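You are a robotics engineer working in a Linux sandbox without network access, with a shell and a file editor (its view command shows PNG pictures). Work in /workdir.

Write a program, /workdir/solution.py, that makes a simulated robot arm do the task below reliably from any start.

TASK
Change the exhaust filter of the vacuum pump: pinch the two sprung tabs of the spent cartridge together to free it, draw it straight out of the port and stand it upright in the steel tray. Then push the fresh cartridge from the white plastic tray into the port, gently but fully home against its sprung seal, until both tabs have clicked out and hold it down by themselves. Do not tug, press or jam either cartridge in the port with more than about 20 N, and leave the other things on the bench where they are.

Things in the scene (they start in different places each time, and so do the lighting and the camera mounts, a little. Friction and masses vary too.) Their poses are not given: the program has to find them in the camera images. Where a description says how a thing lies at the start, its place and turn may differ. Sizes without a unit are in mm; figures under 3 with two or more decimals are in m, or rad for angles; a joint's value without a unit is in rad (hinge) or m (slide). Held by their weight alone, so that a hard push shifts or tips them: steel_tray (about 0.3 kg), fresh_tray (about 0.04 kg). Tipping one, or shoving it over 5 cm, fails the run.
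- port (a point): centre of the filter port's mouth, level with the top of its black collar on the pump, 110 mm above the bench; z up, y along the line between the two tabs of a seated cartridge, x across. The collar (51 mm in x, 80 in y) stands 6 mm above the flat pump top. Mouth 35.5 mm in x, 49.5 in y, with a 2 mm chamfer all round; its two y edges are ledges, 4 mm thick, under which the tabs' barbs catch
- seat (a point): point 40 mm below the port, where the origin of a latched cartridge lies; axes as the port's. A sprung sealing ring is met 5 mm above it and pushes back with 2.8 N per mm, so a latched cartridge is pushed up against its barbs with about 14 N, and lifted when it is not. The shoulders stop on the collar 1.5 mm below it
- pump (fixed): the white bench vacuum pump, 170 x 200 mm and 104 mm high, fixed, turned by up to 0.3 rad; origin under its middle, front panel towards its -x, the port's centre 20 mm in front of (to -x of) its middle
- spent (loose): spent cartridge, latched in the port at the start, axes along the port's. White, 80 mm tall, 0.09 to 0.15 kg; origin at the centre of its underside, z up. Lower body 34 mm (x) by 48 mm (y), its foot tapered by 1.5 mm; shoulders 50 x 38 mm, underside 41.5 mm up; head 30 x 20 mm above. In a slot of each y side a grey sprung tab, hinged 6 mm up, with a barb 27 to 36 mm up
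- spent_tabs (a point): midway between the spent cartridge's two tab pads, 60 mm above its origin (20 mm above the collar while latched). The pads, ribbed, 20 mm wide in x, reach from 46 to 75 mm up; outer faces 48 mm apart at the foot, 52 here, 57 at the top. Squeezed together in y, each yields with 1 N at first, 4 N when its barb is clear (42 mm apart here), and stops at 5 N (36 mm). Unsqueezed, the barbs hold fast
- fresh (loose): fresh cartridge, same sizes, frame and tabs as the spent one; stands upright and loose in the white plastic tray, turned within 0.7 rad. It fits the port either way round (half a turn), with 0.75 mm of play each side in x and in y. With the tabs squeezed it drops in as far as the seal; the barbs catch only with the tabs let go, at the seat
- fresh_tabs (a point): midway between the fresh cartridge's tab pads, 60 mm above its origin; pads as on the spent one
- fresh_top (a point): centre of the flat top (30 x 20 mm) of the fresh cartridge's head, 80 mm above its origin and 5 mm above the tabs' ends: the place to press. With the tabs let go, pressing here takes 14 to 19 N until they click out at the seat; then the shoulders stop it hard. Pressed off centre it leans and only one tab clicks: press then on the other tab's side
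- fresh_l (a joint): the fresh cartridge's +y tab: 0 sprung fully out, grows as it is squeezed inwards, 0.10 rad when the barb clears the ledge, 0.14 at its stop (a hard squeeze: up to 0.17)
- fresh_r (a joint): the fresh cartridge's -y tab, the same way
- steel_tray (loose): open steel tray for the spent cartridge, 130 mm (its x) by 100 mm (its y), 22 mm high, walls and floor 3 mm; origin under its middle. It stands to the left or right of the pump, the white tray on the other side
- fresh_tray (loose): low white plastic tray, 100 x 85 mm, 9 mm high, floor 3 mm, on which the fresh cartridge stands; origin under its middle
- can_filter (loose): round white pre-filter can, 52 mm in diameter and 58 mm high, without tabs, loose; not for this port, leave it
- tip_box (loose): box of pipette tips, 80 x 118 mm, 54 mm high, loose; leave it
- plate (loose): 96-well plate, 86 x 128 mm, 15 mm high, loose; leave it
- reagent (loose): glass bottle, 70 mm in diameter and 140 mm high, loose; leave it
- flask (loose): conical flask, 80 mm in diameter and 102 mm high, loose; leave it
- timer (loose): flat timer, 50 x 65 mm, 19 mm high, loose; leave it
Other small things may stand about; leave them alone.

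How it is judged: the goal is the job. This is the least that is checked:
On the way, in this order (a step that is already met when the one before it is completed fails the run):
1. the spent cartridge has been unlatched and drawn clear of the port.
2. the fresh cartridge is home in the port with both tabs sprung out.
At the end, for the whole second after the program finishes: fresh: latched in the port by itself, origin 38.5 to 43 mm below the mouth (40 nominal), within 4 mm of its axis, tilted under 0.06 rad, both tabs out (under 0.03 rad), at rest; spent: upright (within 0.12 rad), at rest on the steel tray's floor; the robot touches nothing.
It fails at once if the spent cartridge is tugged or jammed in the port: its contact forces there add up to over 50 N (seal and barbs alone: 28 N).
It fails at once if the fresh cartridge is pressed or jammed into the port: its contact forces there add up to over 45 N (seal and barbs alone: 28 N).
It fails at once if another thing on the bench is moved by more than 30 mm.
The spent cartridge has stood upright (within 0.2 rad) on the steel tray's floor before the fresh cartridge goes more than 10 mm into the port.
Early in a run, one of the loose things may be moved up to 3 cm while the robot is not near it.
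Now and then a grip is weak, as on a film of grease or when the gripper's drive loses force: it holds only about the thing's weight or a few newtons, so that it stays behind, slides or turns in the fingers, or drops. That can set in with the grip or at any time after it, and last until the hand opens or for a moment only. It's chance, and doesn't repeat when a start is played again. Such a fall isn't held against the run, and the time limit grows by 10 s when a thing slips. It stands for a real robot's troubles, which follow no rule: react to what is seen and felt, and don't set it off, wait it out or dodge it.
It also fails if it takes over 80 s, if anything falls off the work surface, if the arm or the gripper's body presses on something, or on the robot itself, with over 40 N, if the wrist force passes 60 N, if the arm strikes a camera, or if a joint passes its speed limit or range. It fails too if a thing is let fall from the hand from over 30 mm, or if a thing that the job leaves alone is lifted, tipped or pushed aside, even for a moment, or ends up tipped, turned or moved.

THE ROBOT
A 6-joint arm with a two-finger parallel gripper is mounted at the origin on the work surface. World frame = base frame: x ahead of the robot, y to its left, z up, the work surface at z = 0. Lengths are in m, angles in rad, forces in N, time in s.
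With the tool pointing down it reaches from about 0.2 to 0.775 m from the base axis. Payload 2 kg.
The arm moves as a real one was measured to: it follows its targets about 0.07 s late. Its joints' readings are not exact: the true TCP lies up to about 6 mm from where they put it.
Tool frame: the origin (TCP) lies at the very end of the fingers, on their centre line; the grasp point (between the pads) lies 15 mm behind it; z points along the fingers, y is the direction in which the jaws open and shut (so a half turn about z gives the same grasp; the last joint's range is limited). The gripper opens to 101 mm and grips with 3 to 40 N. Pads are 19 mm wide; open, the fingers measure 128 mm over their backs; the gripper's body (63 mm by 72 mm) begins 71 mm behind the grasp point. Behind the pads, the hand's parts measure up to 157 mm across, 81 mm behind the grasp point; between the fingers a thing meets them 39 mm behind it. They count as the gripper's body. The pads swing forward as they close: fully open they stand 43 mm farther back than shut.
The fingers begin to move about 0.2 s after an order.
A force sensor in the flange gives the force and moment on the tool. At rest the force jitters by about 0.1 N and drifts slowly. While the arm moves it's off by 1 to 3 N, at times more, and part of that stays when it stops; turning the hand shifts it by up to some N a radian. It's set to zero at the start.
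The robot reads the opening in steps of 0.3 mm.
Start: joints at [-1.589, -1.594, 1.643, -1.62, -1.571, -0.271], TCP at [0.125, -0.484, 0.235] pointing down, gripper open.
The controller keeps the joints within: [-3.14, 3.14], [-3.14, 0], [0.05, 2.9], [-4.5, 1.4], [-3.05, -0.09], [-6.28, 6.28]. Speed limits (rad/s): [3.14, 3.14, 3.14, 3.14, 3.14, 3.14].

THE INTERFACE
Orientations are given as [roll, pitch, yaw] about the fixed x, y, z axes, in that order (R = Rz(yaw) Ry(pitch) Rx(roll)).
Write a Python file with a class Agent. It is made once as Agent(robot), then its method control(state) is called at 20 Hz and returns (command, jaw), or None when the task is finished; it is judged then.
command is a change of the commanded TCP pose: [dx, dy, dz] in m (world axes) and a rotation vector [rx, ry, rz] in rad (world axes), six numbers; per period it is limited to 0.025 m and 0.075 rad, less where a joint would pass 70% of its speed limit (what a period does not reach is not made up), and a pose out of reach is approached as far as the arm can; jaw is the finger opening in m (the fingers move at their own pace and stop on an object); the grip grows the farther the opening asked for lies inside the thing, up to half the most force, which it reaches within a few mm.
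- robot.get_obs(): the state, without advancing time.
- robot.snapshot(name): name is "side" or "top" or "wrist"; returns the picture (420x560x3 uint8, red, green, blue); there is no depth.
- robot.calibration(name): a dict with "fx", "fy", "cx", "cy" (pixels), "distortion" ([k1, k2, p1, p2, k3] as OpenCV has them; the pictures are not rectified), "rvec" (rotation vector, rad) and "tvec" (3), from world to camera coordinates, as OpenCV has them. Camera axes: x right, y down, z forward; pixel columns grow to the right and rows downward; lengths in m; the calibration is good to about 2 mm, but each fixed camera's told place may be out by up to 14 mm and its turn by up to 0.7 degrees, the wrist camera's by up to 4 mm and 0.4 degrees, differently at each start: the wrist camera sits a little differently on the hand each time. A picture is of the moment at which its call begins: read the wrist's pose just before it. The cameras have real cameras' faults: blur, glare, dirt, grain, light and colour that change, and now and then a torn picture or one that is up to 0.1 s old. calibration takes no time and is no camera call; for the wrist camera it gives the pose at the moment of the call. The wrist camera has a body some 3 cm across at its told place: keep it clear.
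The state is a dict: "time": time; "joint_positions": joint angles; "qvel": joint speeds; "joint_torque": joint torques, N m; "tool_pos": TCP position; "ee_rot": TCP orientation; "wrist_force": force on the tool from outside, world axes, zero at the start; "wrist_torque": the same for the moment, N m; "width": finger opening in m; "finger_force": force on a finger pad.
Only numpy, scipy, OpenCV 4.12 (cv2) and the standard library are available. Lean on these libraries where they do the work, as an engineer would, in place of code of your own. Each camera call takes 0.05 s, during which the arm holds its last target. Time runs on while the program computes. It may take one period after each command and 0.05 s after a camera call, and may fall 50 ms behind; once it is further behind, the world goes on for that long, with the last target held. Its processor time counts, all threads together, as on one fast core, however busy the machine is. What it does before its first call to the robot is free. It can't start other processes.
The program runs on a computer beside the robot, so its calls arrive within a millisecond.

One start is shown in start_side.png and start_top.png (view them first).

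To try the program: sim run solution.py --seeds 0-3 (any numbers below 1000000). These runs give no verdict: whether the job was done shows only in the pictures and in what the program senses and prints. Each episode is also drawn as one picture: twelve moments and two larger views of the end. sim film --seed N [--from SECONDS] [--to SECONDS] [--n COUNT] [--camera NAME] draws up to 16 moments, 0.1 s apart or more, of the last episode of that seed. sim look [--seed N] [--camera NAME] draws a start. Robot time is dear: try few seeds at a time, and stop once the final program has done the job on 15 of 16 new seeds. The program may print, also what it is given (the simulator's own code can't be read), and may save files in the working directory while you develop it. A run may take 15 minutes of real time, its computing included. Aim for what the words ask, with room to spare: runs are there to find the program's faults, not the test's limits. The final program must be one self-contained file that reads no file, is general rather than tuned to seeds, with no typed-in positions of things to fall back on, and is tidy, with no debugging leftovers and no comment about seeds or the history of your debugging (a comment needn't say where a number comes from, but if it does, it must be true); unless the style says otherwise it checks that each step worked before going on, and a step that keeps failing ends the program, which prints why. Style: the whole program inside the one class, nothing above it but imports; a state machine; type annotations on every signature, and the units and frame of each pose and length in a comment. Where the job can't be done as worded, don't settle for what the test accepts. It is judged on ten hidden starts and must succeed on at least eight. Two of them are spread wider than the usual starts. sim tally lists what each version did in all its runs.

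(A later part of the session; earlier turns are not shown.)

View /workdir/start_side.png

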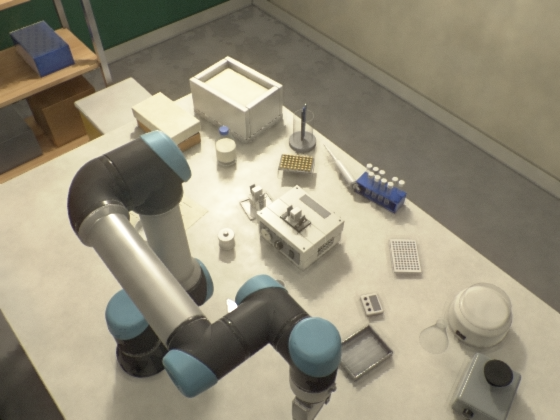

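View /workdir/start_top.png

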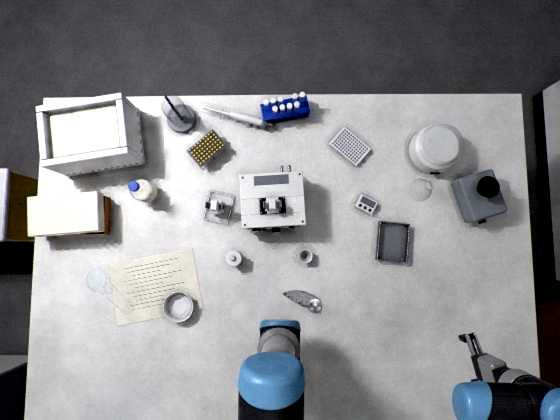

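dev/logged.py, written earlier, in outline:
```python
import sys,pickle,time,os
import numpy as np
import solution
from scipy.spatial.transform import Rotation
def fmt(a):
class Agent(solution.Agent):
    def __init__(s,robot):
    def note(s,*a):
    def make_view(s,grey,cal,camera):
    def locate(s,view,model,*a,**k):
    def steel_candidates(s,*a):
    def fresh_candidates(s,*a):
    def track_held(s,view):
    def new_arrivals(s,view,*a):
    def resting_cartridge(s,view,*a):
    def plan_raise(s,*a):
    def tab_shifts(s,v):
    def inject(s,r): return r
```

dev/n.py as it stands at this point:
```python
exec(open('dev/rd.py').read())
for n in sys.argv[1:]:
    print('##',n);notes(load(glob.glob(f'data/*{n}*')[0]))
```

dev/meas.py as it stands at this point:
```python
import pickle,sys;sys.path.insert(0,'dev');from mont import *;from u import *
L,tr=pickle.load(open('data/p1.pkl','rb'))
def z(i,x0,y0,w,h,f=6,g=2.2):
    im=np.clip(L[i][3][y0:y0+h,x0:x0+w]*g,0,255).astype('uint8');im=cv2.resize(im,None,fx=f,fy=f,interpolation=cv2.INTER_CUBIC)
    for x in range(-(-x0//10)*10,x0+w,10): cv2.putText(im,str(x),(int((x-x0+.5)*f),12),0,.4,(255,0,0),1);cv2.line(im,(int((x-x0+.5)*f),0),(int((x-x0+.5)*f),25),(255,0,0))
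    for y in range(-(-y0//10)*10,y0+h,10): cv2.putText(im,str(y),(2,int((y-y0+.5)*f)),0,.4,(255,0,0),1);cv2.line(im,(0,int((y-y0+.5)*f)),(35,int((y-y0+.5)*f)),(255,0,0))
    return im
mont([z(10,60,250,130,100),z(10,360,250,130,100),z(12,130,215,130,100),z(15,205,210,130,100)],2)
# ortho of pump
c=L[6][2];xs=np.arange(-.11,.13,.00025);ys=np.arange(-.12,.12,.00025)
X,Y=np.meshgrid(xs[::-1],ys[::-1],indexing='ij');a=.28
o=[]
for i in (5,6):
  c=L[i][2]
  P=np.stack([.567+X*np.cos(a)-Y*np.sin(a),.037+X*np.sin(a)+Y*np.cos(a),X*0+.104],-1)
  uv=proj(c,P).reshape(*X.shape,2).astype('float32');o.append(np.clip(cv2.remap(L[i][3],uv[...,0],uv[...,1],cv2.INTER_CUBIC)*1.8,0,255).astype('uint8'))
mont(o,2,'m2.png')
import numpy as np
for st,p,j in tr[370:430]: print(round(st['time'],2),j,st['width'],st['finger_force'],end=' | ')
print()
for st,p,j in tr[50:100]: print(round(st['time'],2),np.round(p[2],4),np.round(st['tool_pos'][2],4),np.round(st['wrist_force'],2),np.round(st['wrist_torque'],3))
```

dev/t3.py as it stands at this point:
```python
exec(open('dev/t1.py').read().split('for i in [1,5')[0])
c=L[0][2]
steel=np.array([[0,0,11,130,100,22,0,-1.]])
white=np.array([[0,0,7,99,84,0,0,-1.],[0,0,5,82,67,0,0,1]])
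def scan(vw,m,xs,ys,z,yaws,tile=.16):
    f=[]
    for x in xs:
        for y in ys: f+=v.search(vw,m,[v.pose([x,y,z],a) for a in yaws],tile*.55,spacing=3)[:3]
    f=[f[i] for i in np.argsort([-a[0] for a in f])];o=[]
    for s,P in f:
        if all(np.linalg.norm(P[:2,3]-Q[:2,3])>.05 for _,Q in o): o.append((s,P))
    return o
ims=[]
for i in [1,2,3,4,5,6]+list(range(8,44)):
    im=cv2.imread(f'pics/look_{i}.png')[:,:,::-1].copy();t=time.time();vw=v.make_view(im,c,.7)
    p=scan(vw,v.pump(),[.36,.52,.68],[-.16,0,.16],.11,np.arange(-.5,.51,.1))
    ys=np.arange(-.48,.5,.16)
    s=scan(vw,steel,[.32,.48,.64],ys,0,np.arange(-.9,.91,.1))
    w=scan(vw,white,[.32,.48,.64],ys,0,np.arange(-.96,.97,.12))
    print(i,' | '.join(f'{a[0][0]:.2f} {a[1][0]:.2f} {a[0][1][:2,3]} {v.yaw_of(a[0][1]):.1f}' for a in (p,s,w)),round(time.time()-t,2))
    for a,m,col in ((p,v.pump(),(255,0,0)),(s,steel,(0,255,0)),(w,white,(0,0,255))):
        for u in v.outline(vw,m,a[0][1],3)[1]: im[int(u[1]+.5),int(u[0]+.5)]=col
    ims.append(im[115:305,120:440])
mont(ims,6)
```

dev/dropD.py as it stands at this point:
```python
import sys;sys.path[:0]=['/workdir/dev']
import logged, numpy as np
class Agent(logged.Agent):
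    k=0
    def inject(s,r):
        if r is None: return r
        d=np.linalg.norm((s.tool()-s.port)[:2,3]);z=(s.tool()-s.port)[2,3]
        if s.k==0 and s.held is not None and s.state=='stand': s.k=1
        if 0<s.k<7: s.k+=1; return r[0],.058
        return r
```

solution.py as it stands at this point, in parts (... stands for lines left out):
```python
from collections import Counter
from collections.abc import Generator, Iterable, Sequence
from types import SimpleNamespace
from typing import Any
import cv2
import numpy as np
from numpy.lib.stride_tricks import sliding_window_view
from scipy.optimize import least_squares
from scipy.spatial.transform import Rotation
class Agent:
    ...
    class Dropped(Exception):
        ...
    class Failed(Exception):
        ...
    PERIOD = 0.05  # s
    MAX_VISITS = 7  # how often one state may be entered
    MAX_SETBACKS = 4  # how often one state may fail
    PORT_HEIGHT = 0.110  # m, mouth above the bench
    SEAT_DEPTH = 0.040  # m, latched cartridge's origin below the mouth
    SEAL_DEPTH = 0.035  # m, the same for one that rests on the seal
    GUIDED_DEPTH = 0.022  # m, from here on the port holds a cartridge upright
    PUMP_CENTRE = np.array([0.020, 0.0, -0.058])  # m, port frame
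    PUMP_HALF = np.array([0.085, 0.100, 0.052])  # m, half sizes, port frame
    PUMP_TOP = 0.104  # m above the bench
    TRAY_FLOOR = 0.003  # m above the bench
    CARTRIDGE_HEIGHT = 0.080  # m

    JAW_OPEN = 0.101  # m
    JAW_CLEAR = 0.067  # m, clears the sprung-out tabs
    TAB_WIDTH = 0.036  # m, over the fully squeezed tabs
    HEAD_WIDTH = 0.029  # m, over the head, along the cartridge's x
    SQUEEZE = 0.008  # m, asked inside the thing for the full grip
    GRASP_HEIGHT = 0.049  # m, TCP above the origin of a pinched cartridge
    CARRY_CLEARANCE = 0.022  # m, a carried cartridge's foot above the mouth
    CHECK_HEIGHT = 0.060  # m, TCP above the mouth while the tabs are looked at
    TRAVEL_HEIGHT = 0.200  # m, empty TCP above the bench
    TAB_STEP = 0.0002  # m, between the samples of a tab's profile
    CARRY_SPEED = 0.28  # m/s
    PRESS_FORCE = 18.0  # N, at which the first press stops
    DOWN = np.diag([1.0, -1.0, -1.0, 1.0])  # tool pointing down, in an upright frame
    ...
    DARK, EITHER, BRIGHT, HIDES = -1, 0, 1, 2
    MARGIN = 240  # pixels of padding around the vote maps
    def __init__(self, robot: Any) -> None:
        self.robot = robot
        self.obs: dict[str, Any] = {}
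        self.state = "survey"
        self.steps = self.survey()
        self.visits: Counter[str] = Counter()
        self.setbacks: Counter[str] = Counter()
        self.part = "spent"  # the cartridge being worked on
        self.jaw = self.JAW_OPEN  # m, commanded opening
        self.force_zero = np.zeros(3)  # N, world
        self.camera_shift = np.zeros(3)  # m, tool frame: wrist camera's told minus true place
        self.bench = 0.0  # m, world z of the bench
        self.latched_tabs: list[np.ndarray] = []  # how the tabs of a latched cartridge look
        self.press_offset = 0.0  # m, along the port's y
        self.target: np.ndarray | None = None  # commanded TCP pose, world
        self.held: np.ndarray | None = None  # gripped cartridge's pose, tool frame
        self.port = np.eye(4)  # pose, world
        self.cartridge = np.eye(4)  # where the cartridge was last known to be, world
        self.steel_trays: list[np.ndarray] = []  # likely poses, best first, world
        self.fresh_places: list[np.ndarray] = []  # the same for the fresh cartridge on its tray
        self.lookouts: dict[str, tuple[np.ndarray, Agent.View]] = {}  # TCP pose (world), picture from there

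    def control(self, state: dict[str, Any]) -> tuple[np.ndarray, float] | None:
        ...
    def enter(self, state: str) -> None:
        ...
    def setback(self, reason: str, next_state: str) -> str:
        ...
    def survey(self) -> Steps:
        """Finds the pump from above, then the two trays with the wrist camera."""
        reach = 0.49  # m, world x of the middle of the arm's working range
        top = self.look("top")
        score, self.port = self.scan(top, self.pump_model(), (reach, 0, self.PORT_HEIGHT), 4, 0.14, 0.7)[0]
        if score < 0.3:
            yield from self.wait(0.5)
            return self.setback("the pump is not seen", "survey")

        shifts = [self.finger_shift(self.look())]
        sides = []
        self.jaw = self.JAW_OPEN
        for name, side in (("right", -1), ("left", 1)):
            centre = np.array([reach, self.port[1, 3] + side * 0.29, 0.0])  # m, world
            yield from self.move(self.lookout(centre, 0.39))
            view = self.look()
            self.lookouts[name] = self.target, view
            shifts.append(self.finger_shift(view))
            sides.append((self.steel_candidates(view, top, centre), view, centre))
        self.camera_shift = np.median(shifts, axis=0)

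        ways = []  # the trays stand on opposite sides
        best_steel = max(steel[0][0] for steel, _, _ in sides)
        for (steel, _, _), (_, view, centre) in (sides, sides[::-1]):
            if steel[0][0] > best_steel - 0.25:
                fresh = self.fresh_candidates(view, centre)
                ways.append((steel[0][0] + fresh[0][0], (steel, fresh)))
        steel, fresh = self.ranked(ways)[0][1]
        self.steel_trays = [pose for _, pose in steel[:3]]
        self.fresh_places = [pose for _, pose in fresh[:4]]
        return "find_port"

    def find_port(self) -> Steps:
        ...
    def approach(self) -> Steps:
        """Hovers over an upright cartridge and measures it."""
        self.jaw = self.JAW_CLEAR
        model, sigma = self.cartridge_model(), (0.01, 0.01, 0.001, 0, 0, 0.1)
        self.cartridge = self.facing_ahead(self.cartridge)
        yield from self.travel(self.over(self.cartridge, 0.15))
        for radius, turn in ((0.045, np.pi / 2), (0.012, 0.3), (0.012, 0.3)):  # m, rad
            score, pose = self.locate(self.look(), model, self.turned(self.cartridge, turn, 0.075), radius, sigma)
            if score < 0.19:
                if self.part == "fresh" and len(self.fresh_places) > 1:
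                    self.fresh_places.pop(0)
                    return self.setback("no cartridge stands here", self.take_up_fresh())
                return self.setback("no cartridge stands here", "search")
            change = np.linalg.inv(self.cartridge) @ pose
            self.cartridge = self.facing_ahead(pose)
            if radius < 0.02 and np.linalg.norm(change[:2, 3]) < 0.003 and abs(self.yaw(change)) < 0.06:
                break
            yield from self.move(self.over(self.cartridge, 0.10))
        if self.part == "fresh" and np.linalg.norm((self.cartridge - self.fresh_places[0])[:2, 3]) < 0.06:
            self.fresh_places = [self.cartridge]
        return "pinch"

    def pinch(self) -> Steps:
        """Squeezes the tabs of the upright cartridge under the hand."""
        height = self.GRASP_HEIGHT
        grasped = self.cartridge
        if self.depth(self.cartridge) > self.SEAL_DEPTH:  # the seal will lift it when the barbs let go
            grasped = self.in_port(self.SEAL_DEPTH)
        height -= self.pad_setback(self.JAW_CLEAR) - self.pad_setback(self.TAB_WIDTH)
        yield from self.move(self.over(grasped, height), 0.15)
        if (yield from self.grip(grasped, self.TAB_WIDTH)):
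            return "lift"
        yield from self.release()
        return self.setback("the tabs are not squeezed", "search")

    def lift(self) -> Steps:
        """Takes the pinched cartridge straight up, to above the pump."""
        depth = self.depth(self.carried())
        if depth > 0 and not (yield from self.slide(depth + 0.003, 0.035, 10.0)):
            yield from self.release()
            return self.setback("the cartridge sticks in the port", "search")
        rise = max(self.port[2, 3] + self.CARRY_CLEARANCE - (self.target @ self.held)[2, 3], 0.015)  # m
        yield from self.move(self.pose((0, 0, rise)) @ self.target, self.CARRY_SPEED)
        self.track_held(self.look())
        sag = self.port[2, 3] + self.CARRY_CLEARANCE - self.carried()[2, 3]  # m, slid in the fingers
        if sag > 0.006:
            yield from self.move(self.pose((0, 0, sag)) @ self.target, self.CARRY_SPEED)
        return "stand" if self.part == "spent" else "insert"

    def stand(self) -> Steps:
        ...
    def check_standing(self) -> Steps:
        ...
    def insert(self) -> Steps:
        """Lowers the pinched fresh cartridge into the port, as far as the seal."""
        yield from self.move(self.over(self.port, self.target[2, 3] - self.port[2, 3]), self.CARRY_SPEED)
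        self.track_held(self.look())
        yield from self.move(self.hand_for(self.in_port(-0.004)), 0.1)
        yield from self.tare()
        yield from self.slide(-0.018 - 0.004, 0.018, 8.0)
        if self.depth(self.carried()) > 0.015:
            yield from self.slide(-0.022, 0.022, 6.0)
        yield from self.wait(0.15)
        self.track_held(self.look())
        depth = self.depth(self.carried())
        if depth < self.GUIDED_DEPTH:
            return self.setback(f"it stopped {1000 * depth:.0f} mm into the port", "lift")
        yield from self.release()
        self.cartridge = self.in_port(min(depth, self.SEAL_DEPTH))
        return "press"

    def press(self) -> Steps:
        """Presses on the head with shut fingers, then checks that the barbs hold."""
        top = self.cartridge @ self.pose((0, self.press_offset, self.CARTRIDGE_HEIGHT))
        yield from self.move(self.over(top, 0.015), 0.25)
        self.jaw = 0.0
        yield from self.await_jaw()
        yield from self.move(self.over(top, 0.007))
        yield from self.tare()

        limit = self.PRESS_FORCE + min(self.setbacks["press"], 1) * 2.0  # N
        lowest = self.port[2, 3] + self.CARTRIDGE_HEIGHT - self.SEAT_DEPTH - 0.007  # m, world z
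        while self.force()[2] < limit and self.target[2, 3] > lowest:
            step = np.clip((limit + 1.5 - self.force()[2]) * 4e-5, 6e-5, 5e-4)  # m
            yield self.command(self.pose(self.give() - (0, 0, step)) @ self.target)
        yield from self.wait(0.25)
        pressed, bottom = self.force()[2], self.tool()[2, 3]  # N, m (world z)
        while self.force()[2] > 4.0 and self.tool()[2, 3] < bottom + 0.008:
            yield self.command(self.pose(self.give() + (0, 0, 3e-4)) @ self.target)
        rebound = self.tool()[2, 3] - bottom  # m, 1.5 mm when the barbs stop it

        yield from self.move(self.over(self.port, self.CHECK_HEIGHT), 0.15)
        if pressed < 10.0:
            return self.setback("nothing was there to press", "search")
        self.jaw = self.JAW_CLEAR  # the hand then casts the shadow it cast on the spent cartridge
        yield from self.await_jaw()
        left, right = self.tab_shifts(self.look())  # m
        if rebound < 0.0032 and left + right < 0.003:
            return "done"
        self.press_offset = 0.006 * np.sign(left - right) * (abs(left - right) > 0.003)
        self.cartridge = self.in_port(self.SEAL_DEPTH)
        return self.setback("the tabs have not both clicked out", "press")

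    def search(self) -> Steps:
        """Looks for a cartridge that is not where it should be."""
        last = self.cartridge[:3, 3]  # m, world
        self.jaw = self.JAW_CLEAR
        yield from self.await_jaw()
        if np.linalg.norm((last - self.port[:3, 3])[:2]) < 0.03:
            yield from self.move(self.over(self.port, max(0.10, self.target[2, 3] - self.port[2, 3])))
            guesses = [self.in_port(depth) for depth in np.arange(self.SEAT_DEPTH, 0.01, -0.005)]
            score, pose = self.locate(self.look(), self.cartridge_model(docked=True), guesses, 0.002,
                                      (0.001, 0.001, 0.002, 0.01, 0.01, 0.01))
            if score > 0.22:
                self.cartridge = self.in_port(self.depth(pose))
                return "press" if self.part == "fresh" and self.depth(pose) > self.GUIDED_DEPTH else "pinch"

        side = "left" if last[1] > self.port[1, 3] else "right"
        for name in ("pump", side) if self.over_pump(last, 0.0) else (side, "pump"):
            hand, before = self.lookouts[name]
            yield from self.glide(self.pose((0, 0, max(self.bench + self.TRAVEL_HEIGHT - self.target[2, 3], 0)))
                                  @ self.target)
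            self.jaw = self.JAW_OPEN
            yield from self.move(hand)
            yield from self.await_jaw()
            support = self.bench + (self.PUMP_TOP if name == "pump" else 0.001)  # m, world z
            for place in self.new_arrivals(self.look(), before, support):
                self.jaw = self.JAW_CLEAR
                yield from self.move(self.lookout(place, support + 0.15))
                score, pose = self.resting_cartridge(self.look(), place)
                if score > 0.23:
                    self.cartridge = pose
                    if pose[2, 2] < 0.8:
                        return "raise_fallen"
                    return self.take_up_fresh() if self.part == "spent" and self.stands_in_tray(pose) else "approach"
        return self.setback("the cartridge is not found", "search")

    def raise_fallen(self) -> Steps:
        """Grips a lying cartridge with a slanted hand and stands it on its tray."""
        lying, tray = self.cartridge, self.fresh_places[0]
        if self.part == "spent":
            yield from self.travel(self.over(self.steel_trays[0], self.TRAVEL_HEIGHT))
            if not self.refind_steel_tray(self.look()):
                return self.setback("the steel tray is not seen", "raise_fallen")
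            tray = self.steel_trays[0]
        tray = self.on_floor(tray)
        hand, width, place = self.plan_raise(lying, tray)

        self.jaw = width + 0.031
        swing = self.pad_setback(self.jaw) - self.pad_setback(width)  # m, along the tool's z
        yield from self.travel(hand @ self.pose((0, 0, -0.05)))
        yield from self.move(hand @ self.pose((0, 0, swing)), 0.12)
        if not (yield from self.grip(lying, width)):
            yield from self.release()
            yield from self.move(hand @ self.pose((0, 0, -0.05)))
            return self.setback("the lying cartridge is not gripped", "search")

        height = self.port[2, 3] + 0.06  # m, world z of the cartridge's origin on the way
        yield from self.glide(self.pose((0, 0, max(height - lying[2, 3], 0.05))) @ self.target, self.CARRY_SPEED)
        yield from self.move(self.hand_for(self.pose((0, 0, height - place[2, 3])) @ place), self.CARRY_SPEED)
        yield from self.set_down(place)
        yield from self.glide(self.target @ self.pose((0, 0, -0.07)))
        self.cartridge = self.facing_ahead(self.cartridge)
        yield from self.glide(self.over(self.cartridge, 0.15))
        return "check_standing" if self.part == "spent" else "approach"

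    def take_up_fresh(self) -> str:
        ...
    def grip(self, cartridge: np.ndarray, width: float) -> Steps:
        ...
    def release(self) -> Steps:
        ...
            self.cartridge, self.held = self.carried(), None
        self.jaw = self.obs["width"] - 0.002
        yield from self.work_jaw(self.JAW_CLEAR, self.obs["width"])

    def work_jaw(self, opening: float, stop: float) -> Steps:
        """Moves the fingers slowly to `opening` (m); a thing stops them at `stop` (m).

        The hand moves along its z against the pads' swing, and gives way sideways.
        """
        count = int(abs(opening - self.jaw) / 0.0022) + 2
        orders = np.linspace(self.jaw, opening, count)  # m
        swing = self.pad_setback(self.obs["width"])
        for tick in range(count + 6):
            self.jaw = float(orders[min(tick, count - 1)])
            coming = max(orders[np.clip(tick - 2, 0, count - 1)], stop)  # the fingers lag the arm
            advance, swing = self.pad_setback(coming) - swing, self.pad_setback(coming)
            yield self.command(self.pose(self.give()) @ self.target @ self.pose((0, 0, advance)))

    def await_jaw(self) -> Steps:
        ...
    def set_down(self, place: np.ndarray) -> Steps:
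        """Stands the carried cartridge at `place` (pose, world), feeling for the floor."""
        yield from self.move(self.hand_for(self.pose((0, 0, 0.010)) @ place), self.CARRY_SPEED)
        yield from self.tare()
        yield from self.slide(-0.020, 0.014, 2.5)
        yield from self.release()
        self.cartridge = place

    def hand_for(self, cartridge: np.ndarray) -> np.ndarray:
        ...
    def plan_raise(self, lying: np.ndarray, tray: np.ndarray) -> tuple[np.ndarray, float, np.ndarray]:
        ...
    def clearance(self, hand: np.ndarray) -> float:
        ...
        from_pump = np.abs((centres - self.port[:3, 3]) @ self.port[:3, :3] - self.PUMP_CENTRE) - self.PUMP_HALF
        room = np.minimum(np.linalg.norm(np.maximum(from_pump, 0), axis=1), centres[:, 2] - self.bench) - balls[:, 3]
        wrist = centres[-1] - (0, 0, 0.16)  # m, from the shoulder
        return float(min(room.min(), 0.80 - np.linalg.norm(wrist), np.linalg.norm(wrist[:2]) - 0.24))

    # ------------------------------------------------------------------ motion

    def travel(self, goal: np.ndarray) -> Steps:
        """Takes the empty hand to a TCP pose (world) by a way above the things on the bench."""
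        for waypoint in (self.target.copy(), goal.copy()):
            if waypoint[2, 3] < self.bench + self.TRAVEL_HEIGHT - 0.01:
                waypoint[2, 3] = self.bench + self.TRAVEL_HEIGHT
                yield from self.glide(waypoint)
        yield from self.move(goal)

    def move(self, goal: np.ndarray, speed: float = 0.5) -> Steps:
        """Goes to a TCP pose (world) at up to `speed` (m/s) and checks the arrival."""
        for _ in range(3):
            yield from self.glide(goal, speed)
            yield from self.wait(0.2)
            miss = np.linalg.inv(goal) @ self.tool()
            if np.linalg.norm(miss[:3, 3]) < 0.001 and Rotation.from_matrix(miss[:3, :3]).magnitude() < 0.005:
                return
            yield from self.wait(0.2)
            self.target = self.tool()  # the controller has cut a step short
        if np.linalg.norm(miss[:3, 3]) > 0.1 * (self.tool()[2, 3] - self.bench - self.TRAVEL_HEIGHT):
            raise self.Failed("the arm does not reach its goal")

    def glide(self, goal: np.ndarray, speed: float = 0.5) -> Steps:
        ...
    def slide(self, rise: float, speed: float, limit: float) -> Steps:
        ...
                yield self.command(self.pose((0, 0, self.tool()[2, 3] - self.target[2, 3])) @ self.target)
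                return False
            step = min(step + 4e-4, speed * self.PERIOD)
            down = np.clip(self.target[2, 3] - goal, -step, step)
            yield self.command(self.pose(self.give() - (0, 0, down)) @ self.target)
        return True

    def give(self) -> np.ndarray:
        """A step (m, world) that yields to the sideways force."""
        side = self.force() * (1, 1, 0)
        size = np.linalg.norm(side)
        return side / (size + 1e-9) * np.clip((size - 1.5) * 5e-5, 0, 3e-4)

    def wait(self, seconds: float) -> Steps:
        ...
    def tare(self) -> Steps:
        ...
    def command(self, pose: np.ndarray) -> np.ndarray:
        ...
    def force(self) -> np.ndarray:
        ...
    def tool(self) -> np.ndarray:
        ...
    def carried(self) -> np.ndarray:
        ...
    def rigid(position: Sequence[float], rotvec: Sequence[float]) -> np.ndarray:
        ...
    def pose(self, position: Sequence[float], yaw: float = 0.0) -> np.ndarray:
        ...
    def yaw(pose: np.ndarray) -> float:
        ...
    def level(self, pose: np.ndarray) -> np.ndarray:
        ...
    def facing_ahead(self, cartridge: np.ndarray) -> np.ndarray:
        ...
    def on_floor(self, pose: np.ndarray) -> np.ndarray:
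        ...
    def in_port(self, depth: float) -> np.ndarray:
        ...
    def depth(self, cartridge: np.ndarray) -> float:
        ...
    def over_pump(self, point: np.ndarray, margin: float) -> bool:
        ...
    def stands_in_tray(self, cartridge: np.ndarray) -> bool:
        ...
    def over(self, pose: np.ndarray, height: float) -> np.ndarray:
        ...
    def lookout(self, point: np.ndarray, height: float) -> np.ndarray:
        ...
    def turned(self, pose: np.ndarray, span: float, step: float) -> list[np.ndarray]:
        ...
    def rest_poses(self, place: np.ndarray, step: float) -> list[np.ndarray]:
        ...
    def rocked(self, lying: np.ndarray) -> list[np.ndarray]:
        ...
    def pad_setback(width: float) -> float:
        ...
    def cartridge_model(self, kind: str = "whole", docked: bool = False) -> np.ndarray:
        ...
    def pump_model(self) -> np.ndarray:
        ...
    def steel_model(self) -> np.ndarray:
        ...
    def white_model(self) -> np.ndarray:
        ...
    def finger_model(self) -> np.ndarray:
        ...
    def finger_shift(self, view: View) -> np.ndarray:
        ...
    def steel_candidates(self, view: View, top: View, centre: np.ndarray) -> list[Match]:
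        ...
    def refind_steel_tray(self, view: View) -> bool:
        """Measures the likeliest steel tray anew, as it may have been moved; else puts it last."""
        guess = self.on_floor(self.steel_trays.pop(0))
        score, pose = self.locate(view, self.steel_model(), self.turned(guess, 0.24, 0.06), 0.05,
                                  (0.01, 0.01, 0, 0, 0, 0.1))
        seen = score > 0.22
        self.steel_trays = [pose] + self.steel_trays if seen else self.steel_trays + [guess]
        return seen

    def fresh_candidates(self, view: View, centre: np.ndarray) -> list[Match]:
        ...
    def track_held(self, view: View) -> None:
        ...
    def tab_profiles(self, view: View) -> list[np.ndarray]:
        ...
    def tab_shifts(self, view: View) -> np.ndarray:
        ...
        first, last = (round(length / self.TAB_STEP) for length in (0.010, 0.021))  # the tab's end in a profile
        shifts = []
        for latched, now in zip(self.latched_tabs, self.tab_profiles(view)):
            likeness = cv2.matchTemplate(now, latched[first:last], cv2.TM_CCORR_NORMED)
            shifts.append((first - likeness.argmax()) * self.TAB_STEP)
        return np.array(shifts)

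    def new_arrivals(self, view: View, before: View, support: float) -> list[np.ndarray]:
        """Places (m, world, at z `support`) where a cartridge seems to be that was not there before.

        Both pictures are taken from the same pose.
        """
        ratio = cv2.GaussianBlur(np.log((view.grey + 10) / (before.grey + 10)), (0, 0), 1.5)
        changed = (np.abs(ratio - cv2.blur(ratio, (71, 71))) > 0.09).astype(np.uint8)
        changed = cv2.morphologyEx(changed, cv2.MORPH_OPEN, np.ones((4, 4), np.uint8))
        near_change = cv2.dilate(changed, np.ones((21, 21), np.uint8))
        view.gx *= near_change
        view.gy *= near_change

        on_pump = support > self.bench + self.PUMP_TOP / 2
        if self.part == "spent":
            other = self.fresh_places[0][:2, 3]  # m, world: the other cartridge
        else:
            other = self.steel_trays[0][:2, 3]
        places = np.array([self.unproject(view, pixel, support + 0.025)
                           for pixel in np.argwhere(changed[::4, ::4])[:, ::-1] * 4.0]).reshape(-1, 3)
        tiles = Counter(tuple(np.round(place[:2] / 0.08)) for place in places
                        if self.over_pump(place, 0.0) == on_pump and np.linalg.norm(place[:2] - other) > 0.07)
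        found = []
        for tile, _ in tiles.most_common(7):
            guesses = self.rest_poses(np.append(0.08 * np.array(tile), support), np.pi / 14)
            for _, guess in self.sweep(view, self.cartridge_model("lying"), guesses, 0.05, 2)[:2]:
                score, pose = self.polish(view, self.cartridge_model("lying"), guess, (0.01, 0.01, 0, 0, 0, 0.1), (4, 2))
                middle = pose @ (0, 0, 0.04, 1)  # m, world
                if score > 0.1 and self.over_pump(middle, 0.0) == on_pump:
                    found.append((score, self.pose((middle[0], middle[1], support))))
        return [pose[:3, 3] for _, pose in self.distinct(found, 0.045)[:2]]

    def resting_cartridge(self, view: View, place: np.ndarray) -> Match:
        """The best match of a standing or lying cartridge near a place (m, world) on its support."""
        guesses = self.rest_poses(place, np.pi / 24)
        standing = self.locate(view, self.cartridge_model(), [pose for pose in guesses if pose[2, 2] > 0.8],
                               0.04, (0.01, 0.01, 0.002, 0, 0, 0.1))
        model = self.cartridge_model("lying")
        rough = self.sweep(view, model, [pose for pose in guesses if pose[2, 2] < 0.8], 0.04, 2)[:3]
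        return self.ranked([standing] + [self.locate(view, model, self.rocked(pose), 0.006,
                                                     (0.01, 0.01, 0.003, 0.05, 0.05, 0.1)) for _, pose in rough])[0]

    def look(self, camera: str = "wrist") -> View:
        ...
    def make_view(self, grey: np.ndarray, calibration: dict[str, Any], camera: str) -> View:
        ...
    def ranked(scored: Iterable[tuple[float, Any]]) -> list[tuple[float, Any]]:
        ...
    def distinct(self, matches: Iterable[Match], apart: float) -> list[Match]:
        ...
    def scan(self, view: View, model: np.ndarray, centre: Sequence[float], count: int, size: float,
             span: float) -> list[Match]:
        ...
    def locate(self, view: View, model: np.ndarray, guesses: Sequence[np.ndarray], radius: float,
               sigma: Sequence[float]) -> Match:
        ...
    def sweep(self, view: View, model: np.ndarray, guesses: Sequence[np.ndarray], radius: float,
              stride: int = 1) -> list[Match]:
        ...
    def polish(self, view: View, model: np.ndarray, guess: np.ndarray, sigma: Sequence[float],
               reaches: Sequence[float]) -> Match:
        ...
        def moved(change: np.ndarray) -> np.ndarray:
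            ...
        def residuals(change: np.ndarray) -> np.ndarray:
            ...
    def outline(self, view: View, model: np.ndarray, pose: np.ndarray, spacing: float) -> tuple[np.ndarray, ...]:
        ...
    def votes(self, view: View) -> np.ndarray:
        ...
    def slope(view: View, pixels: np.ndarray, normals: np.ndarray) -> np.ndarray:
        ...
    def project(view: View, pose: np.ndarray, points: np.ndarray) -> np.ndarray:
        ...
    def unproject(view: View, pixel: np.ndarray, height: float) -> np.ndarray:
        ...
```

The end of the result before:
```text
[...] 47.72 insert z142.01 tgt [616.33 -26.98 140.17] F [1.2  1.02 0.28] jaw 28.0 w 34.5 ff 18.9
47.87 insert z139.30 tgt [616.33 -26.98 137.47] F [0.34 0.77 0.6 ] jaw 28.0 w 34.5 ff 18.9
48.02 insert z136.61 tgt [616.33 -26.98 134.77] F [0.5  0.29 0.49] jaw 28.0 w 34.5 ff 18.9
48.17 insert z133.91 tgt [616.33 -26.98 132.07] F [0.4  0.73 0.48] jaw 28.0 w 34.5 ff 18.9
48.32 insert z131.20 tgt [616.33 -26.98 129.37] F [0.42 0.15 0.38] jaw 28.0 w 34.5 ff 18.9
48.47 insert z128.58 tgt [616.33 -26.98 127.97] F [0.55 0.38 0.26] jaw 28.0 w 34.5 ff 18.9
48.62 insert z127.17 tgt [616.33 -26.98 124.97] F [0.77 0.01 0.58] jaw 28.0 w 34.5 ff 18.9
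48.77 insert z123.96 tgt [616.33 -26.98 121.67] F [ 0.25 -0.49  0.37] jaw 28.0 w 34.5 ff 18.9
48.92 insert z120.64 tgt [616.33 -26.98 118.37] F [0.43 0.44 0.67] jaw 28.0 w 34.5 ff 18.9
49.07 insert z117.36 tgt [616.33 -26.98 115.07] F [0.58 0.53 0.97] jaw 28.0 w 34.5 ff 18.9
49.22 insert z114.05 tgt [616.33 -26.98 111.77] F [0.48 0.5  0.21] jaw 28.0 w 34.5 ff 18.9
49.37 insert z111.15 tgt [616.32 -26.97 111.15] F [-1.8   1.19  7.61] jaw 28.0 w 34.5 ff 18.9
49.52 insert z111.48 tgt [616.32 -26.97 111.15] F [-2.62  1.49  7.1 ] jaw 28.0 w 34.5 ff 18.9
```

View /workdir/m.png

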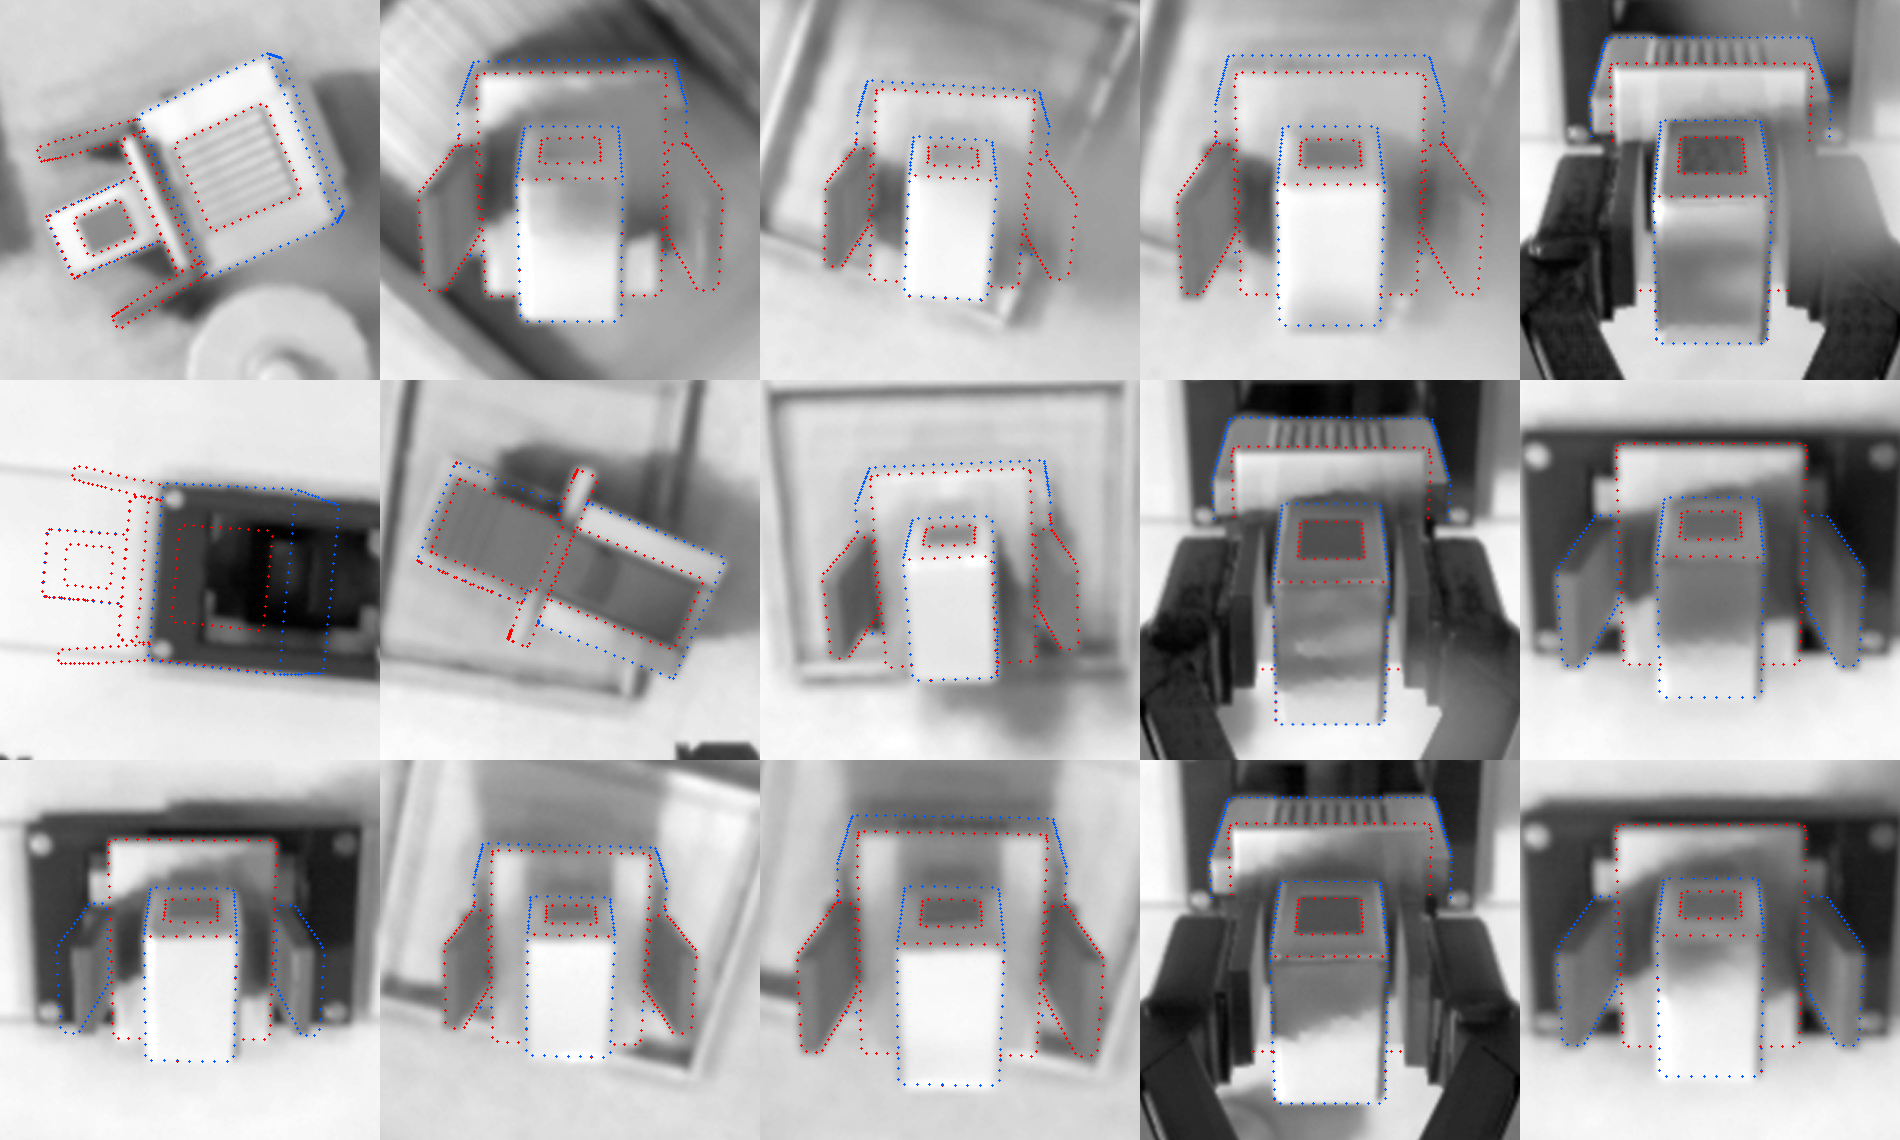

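```bash
cd /workdir; python3 - <<'E'
exec(open('dev/ed.py').read())
rep("        self.robot = robot\n","        cv2.setNumThreads(1)\n        self.robot = robot\n")
rep("CARRY_CLEARANCE = 0.022","CARRY_CLEARANCE = 0.026")
between('''        top = self.look("top")''','''        shifts = [self''','''        self.jaw = self.JAW_OPEN
        self.camera_shift = np.zeros(3)
        overview = top = self.look("top")
        if self.visits["survey"]:  # what the top camera showed has led nowhere
            yield from self.move(self.lookout(np.array([reach + 0.08, 0.0]), 0.42))
            overview = self.look()
        score, self.port = self.scan(overview, self.pump_model(), (reach, 0, self.PORT_HEIGHT), 4, 0.14, 0.7)[0]
        if score < 0.25:
            return self.setback("the pump is not seen", "survey")

''')
rep('''        sides = []
        self.jaw = self.JAW_OPEN
''','''        sides = []
''')
rep("(0.01, 0.01, 0.001, 0, 0, 0.1)","(0.01, 0.01, 0, 0, 0, 0.1)")
rep("0.04, (0.01, 0.01, 0.002, 0, 0, 0.1))","0.04, (0.01, 0.01, 0, 0, 0, 0.1))")
between('''        height = self.GRASP_HEIGHT
''','    def lift','''        docked = self.depth(self.cartridge) > 0
        grasped = self.cartridge
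        if self.depth(grasped) > self.SEAL_DEPTH:  # the seal lifts it when the barbs let go
            grasped = self.in_port(self.SEAL_DEPTH)
        swing = self.pad_setback(self.JAW_CLEAR) - self.pad_setback(self.TAB_WIDTH)  # m, along the tool's z
        yield from self.move(self.over(grasped, self.GRASP_HEIGHT - swing), 0.15)
        if (yield from self.grip(grasped, self.TAB_WIDTH)):
            return "lift"
        yield from self.release()
        return self.setback("the tabs are not squeezed firmly", "search" if docked else "approach")

''')
rep("min(self.setbacks[\"press\"], 1) * 2.0","min(self.setbacks[\"press\"], 2) * 0.75")
rep('''        yield from self.slide(-0.018 - 0.004, 0.018, 8.0)
        if self.depth(self.carried()) > 0.015:
''','''        if (yield from self.slide(-0.022, 0.018, 8.0)):
''')
between('''            guesses = [self.in_port(depth) for depth''','    def raise_fallen','''            guesses = [self.in_port(depth) for depth in np.arange(self.SEAT_DEPTH, -0.001, -0.005)]
            score, pose = self.locate(self.look(), self.cartridge_model(docked=True), guesses, 0.003,
                                      (0.002, 0.002, 0.002, 0.01, 0.01, 0.02))
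            if score > 0.22:
                guided = self.depth(pose) > self.GUIDED_DEPTH
                self.cartridge = self.in_port(self.depth(pose)) if guided else self.level(pose)
                return "press" if self.part == "fresh" and guided else "pinch"

        tray = self.on_floor(self.fresh_places[0] if self.part == "fresh" else self.steel_trays[0])[:3, 3]  # m, world
        if np.linalg.norm((last - tray)[:2]) < 0.03 and (found := (yield from self.inspect(tray))):
            return found

        side = "left" if last[1] > self.port[1, 3] else "right"
        for name in ("pump", side) if self.over_pump(last, -0.03) else (side, "pump"):
            hand, before = self.lookouts[name]
            yield from self.rise()
            self.jaw = self.JAW_OPEN
            yield from self.move(hand)
            yield from self.await_jaw()
            support = self.bench + (self.PUMP_TOP if name == "pump" else 0.0015)  # m, world z
            for place in self.new_arrivals(self.look(), before, support):
                if found := (yield from self.inspect(place)):
                    return found
        return self.setback("the cartridge is not found", "search")

    def inspect(self, place: np.ndarray) -> Steps:
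        """Looks closely at a place (m, world); if the cartridge is there, gives the state that deals with it."""
        self.jaw = self.JAW_CLEAR
        yield from self.rise(place[2] + 0.13)
        yield from self.move(self.lookout(place, place[2] + 0.15))
        score, pose = self.resting_cartridge(self.without_collar(self.look()), place)
        if score < 0.23:
            return None
        self.cartridge = pose
        if pose[2, 2] < 0.8:
            return "raise_fallen"
        return self.take_up_fresh() if self.part == "spent" and self.stands_in_tray(pose) else "approach"

''')
rep("yield from self.rise()\n","yield from self.rise(self.bench + self.TRAVEL_HEIGHT)\n")
rep("self.new_arrivals(self.look(), before","self.new_arrivals(self.without_collar(self.look()), before")
between('''    def travel(self''','    def move(','''    def travel(self, goal: np.ndarray) -> Steps:
        """Takes the empty hand to a TCP pose (world) by a way above the things on the bench."""
        height = self.bench + self.TRAVEL_HEIGHT  # m, world z
        yield from self.rise(height)
        if goal[2, 3] < height:
            yield from self.glide(self.pose((0, 0, height - goal[2, 3])) @ goal)
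        yield from self.move(goal)

    def rise(self, height: float) -> Steps:
        """Goes straight up, if the TCP is below world z `height` (m)."""
        if self.target[2, 3] < height - 0.005:
            yield from self.glide(self.pose((0, 0, height - self.target[2, 3])) @ self.target)

''')
between("        if np.linalg.norm(miss[:3, 3]) > 0.1 *","    def glide",'''        raise self.Failed("the arm does not reach its goal")

''')
between("        yield from self.move(self.hand_for(self.pose((0, 0, 0.010))","        yield from self.release()",'''        yield from self.move(self.hand_for(self.pose((0, 0, 0.026)) @ place), self.CARRY_SPEED)
        yield from self.tare()
        if (yield from self.slide(-0.018, 0.035, 4.0)):
            yield from self.slide(-0.020, 0.012, 2.5)
''')
rep("and gives way sideways.\n        \"\"\"\n        count","and gives way to any force.\n        \"\"\"\n        count")
rep("self.pose(self.give()) @ self.target @","self.pose(self.give(vertical=True)) @ self.target @")
between("    def give(self)","    def wait(",'''    def give(self, vertical: bool = False) -> np.ndarray:
        """A step (m, world) that yields to the sideways force, and to the vertical one if asked."""
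        force = self.force() * (1, 1, vertical)  # N, world
        size = np.linalg.norm(force)
        return force / (size + 1e-9) * np.clip((size - 1.5) * 5e-5, 0, 3e-4)

''')
rep('''    def new_arrivals(''','''    def without_collar(self, view: View) -> View:
        """Blanks the empty port, whose edges can pass for a cartridge's."""
        corners = np.array([(0.030, 0.044, 0), (0.030, -0.044, 0), (-0.028, -0.044, 0), (-0.028, 0.044, 0)])  # m, port frame
        pixels = np.clip(self.project(view, self.port, corners), -5000, 5000).astype(np.int32)
        for gradient in (view.gx, view.gy):
            cv2.fillConvexPoly(gradient, pixels, 0.0)
        return view

    def new_arrivals(''')
save()
E
cat > dev/t14.py <<'E'
exec(open('dev/rd.py').read())
c=pickle.load(open('data/p1.pkl','rb'))[0][0][2];o=[]
for i in [1,2,3,4,5,6]+list(range(8,44)):
    v=A.make_view(cv2.imread(f'pics/look_{i}.png').mean(2).astype('f4'),c,'top');r=A.scan(v,A.pump_model(),(.49,0,.11),4,.14,.7)
    o.append((r[0][0],r[1][0],*r[0][1][:2,3]))
o=np.array(o);print(o[np.argsort(o[:,0]-o[:,1])[:6]],o.min(0),o.max(0))
L=load(glob.glob('data/*2889*')[0]);A.port=A.pose((.5439,.0059,.1038),-.094);A.bench=-.006
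print(fmt(A.resting_cartridge(A.without_collar(view(L,13)),np.array([.57,.02,.098]))))
E
python3 dev/t14.py
cat > dev/offc.py <<'E'
import sys;sys.path[:0]=['/workdir/dev']
import logged
class Agent(logged.Agent):
    def __init__(s,r):
        super().__init__(r);s.press_offset=.016
E
sim run dev/offc.py --seeds 34; sim run dev/dropD.py --seeds 35;  python3 dev/n.py $(ls -tr data | tail -2)
```

```text
[[0.59 0.43 0.59 0.04]
 [0.57 0.39 0.54 0.01]
 [0.54 0.34 0.55 0.05]
 [0.47 0.26 0.53 0.01]
 [0.56 0.33 0.59 0.02]
 [0.57 0.34 0.55 0.03]] [ 0.47  0.23  0.52 -0.02] [0.65 0.43 0.64 0.06]
0.19 [649.7 -9.4 123.7 | 1.670 0.074 -1.655]
seed 34: ran (43.37 s, 4.72 s of it while the program computed)
  peaks (forces smoothed over 0.04 s; joint_speed as a share of its limit): {'wrist_N': 19.2, 'joint_speed': 0.47}
  printed:
    log /workdir/data/r2156542_4f5a.pkl
    Filter changed: the fresh cartridge is latched, the spent one stands in the steel tray.
seed 34 drawn, picture: /workdir/pics/film_17_34.png
1 run
seed 35: ran (28.08 s, 5.23 s of it while the program computed)
  peaks (forces smoothed over 0.04 s; joint_speed as a share of its limit): {'wrist_N': 21.12, 'joint_speed': 0.45}
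  printed:
    log /workdir/data/r2157254_4e45.pkl
    14.8 s, stand (spent): the cartridge slipped out of the fingers; going on with 'search'.
    Gave up in state 'raise_fallen' (spent cartridge): the hand has bumped into something.
seed 35 drawn, picture: /workdir/pics/film_18_35.png
1 run
## r2156542_4f5a.pkl
2.7 survey steel 0.82 [464.8 -265.9 0.0 | 0.000 0.000 0.138] 0.61 [468.9 -290.2 0.0 | 0.000 0.000 0.141]
5.1 survey steel 0.39 [477.5 223.6 0.0 | 0.000 0.000 0.054] 0.36 [508.5 225.4 0.0 | 0.000 0.000 0.060]
5.1 survey white 0.60 [481.8 235.2 -0.0 | 0.000 0.000 -0.300] 0.25 [487.0 162.9 -0.0 | 0.000 0.000 -1.350]
8.6 find_port locate 4 0.61 [528.0 19.3 103.6 | -0.004 0.021 0.111]
9.7 find_port locate 5 0.62 [528.1 19.6 104.2 | -0.004 0.015 0.111]
14.1 lift held 6 0.38 [-0.1 -0.4 -48.6 | -0.008 0.019 -0.003] 0.0341 19.63
16.2 stand held 7 0.34 [-0.8 -0.5 -47.3 | -0.008 0.040 -0.002] 0.0341 19.64
16.2 stand locate 7 0.40 [450.6 -257.1 -2.8 | 0.000 0.000 0.124]
20.8 check_standing locate 8 0.35 [451.9 -256.5 -0.9 | -0.001 -0.008 0.126]
23.7 approach locate 9 0.29 [483.9 233.0 -2.8 | 0.000 0.000 -0.278]
24.8 approach locate 10 0.29 [484.6 232.8 -2.8 | 0.000 0.000 -0.268]
28.5 lift held 11 0.36 [-2.4 -0.3 -50.2 | -0.002 0.030 0.008] 0.0345 18.69
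30.2 insert held 12 0.36 [-0.4 -0.3 -47.6 | -0.004 0.018 -0.000] 0.0345 18.69
34.0 insert held 13 0.32 [-0.2 -0.4 -44.6 | -0.005 0.039 0.005] 0.0345 18.67
41.9 press tabs 14 (0.20 -0.40)
## r2157254_4e45.pkl
2.6 survey steel 0.76 [457.6 -223.7 0.0 | 0.000 0.000 -0.189] 0.36 [597.7 -150.6 0.0 | 0.000 0.000 0.281]
5.0 survey steel 0.35 [590.5 289.9 0.0 | 0.000 0.000 -0.014] 0.27 [590.9 386.5 0.0 | 0.000 0.000 -0.007]
5.0 survey white 0.48 [583.4 305.4 -0.0 | 0.000 0.000 0.150] 0.30 [554.4 357.7 -0.0 | 0.000 0.000 0.000]
8.2 find_port locate 4 0.61 [561.8 -7.8 103.7 | 0.005 0.020 0.289]
9.3 find_port locate 5 0.62 [562.0 -8.0 103.9 | 0.006 0.016 0.289]
13.7 lift held 6 0.43 [-0.3 0.9 -49.6 | 0.008 0.017 0.006] 0.0341 19.55
16.7 search arrivals 7 (0.46 -0.13 -0.00) (0.44 -0.18 -0.00)
19.4 search resting 8 0.37 [498.4 -140.6 28.8 | -3.066 -1.346 2.790] (-0.94 0.26 -0.22)
21.6 raise_fallen locate 9 0.53 [462.5 -225.2 -3.1 | 0.000 0.000 -0.151]
21.6 raise_fallen plan [443.5 -125.4 3.3 | -3.121 0.595 2.875] 0.0360 [462.5 -225.2 -3.1 | 0.000 0.000 -1.722] 0.0203 0.0549
```

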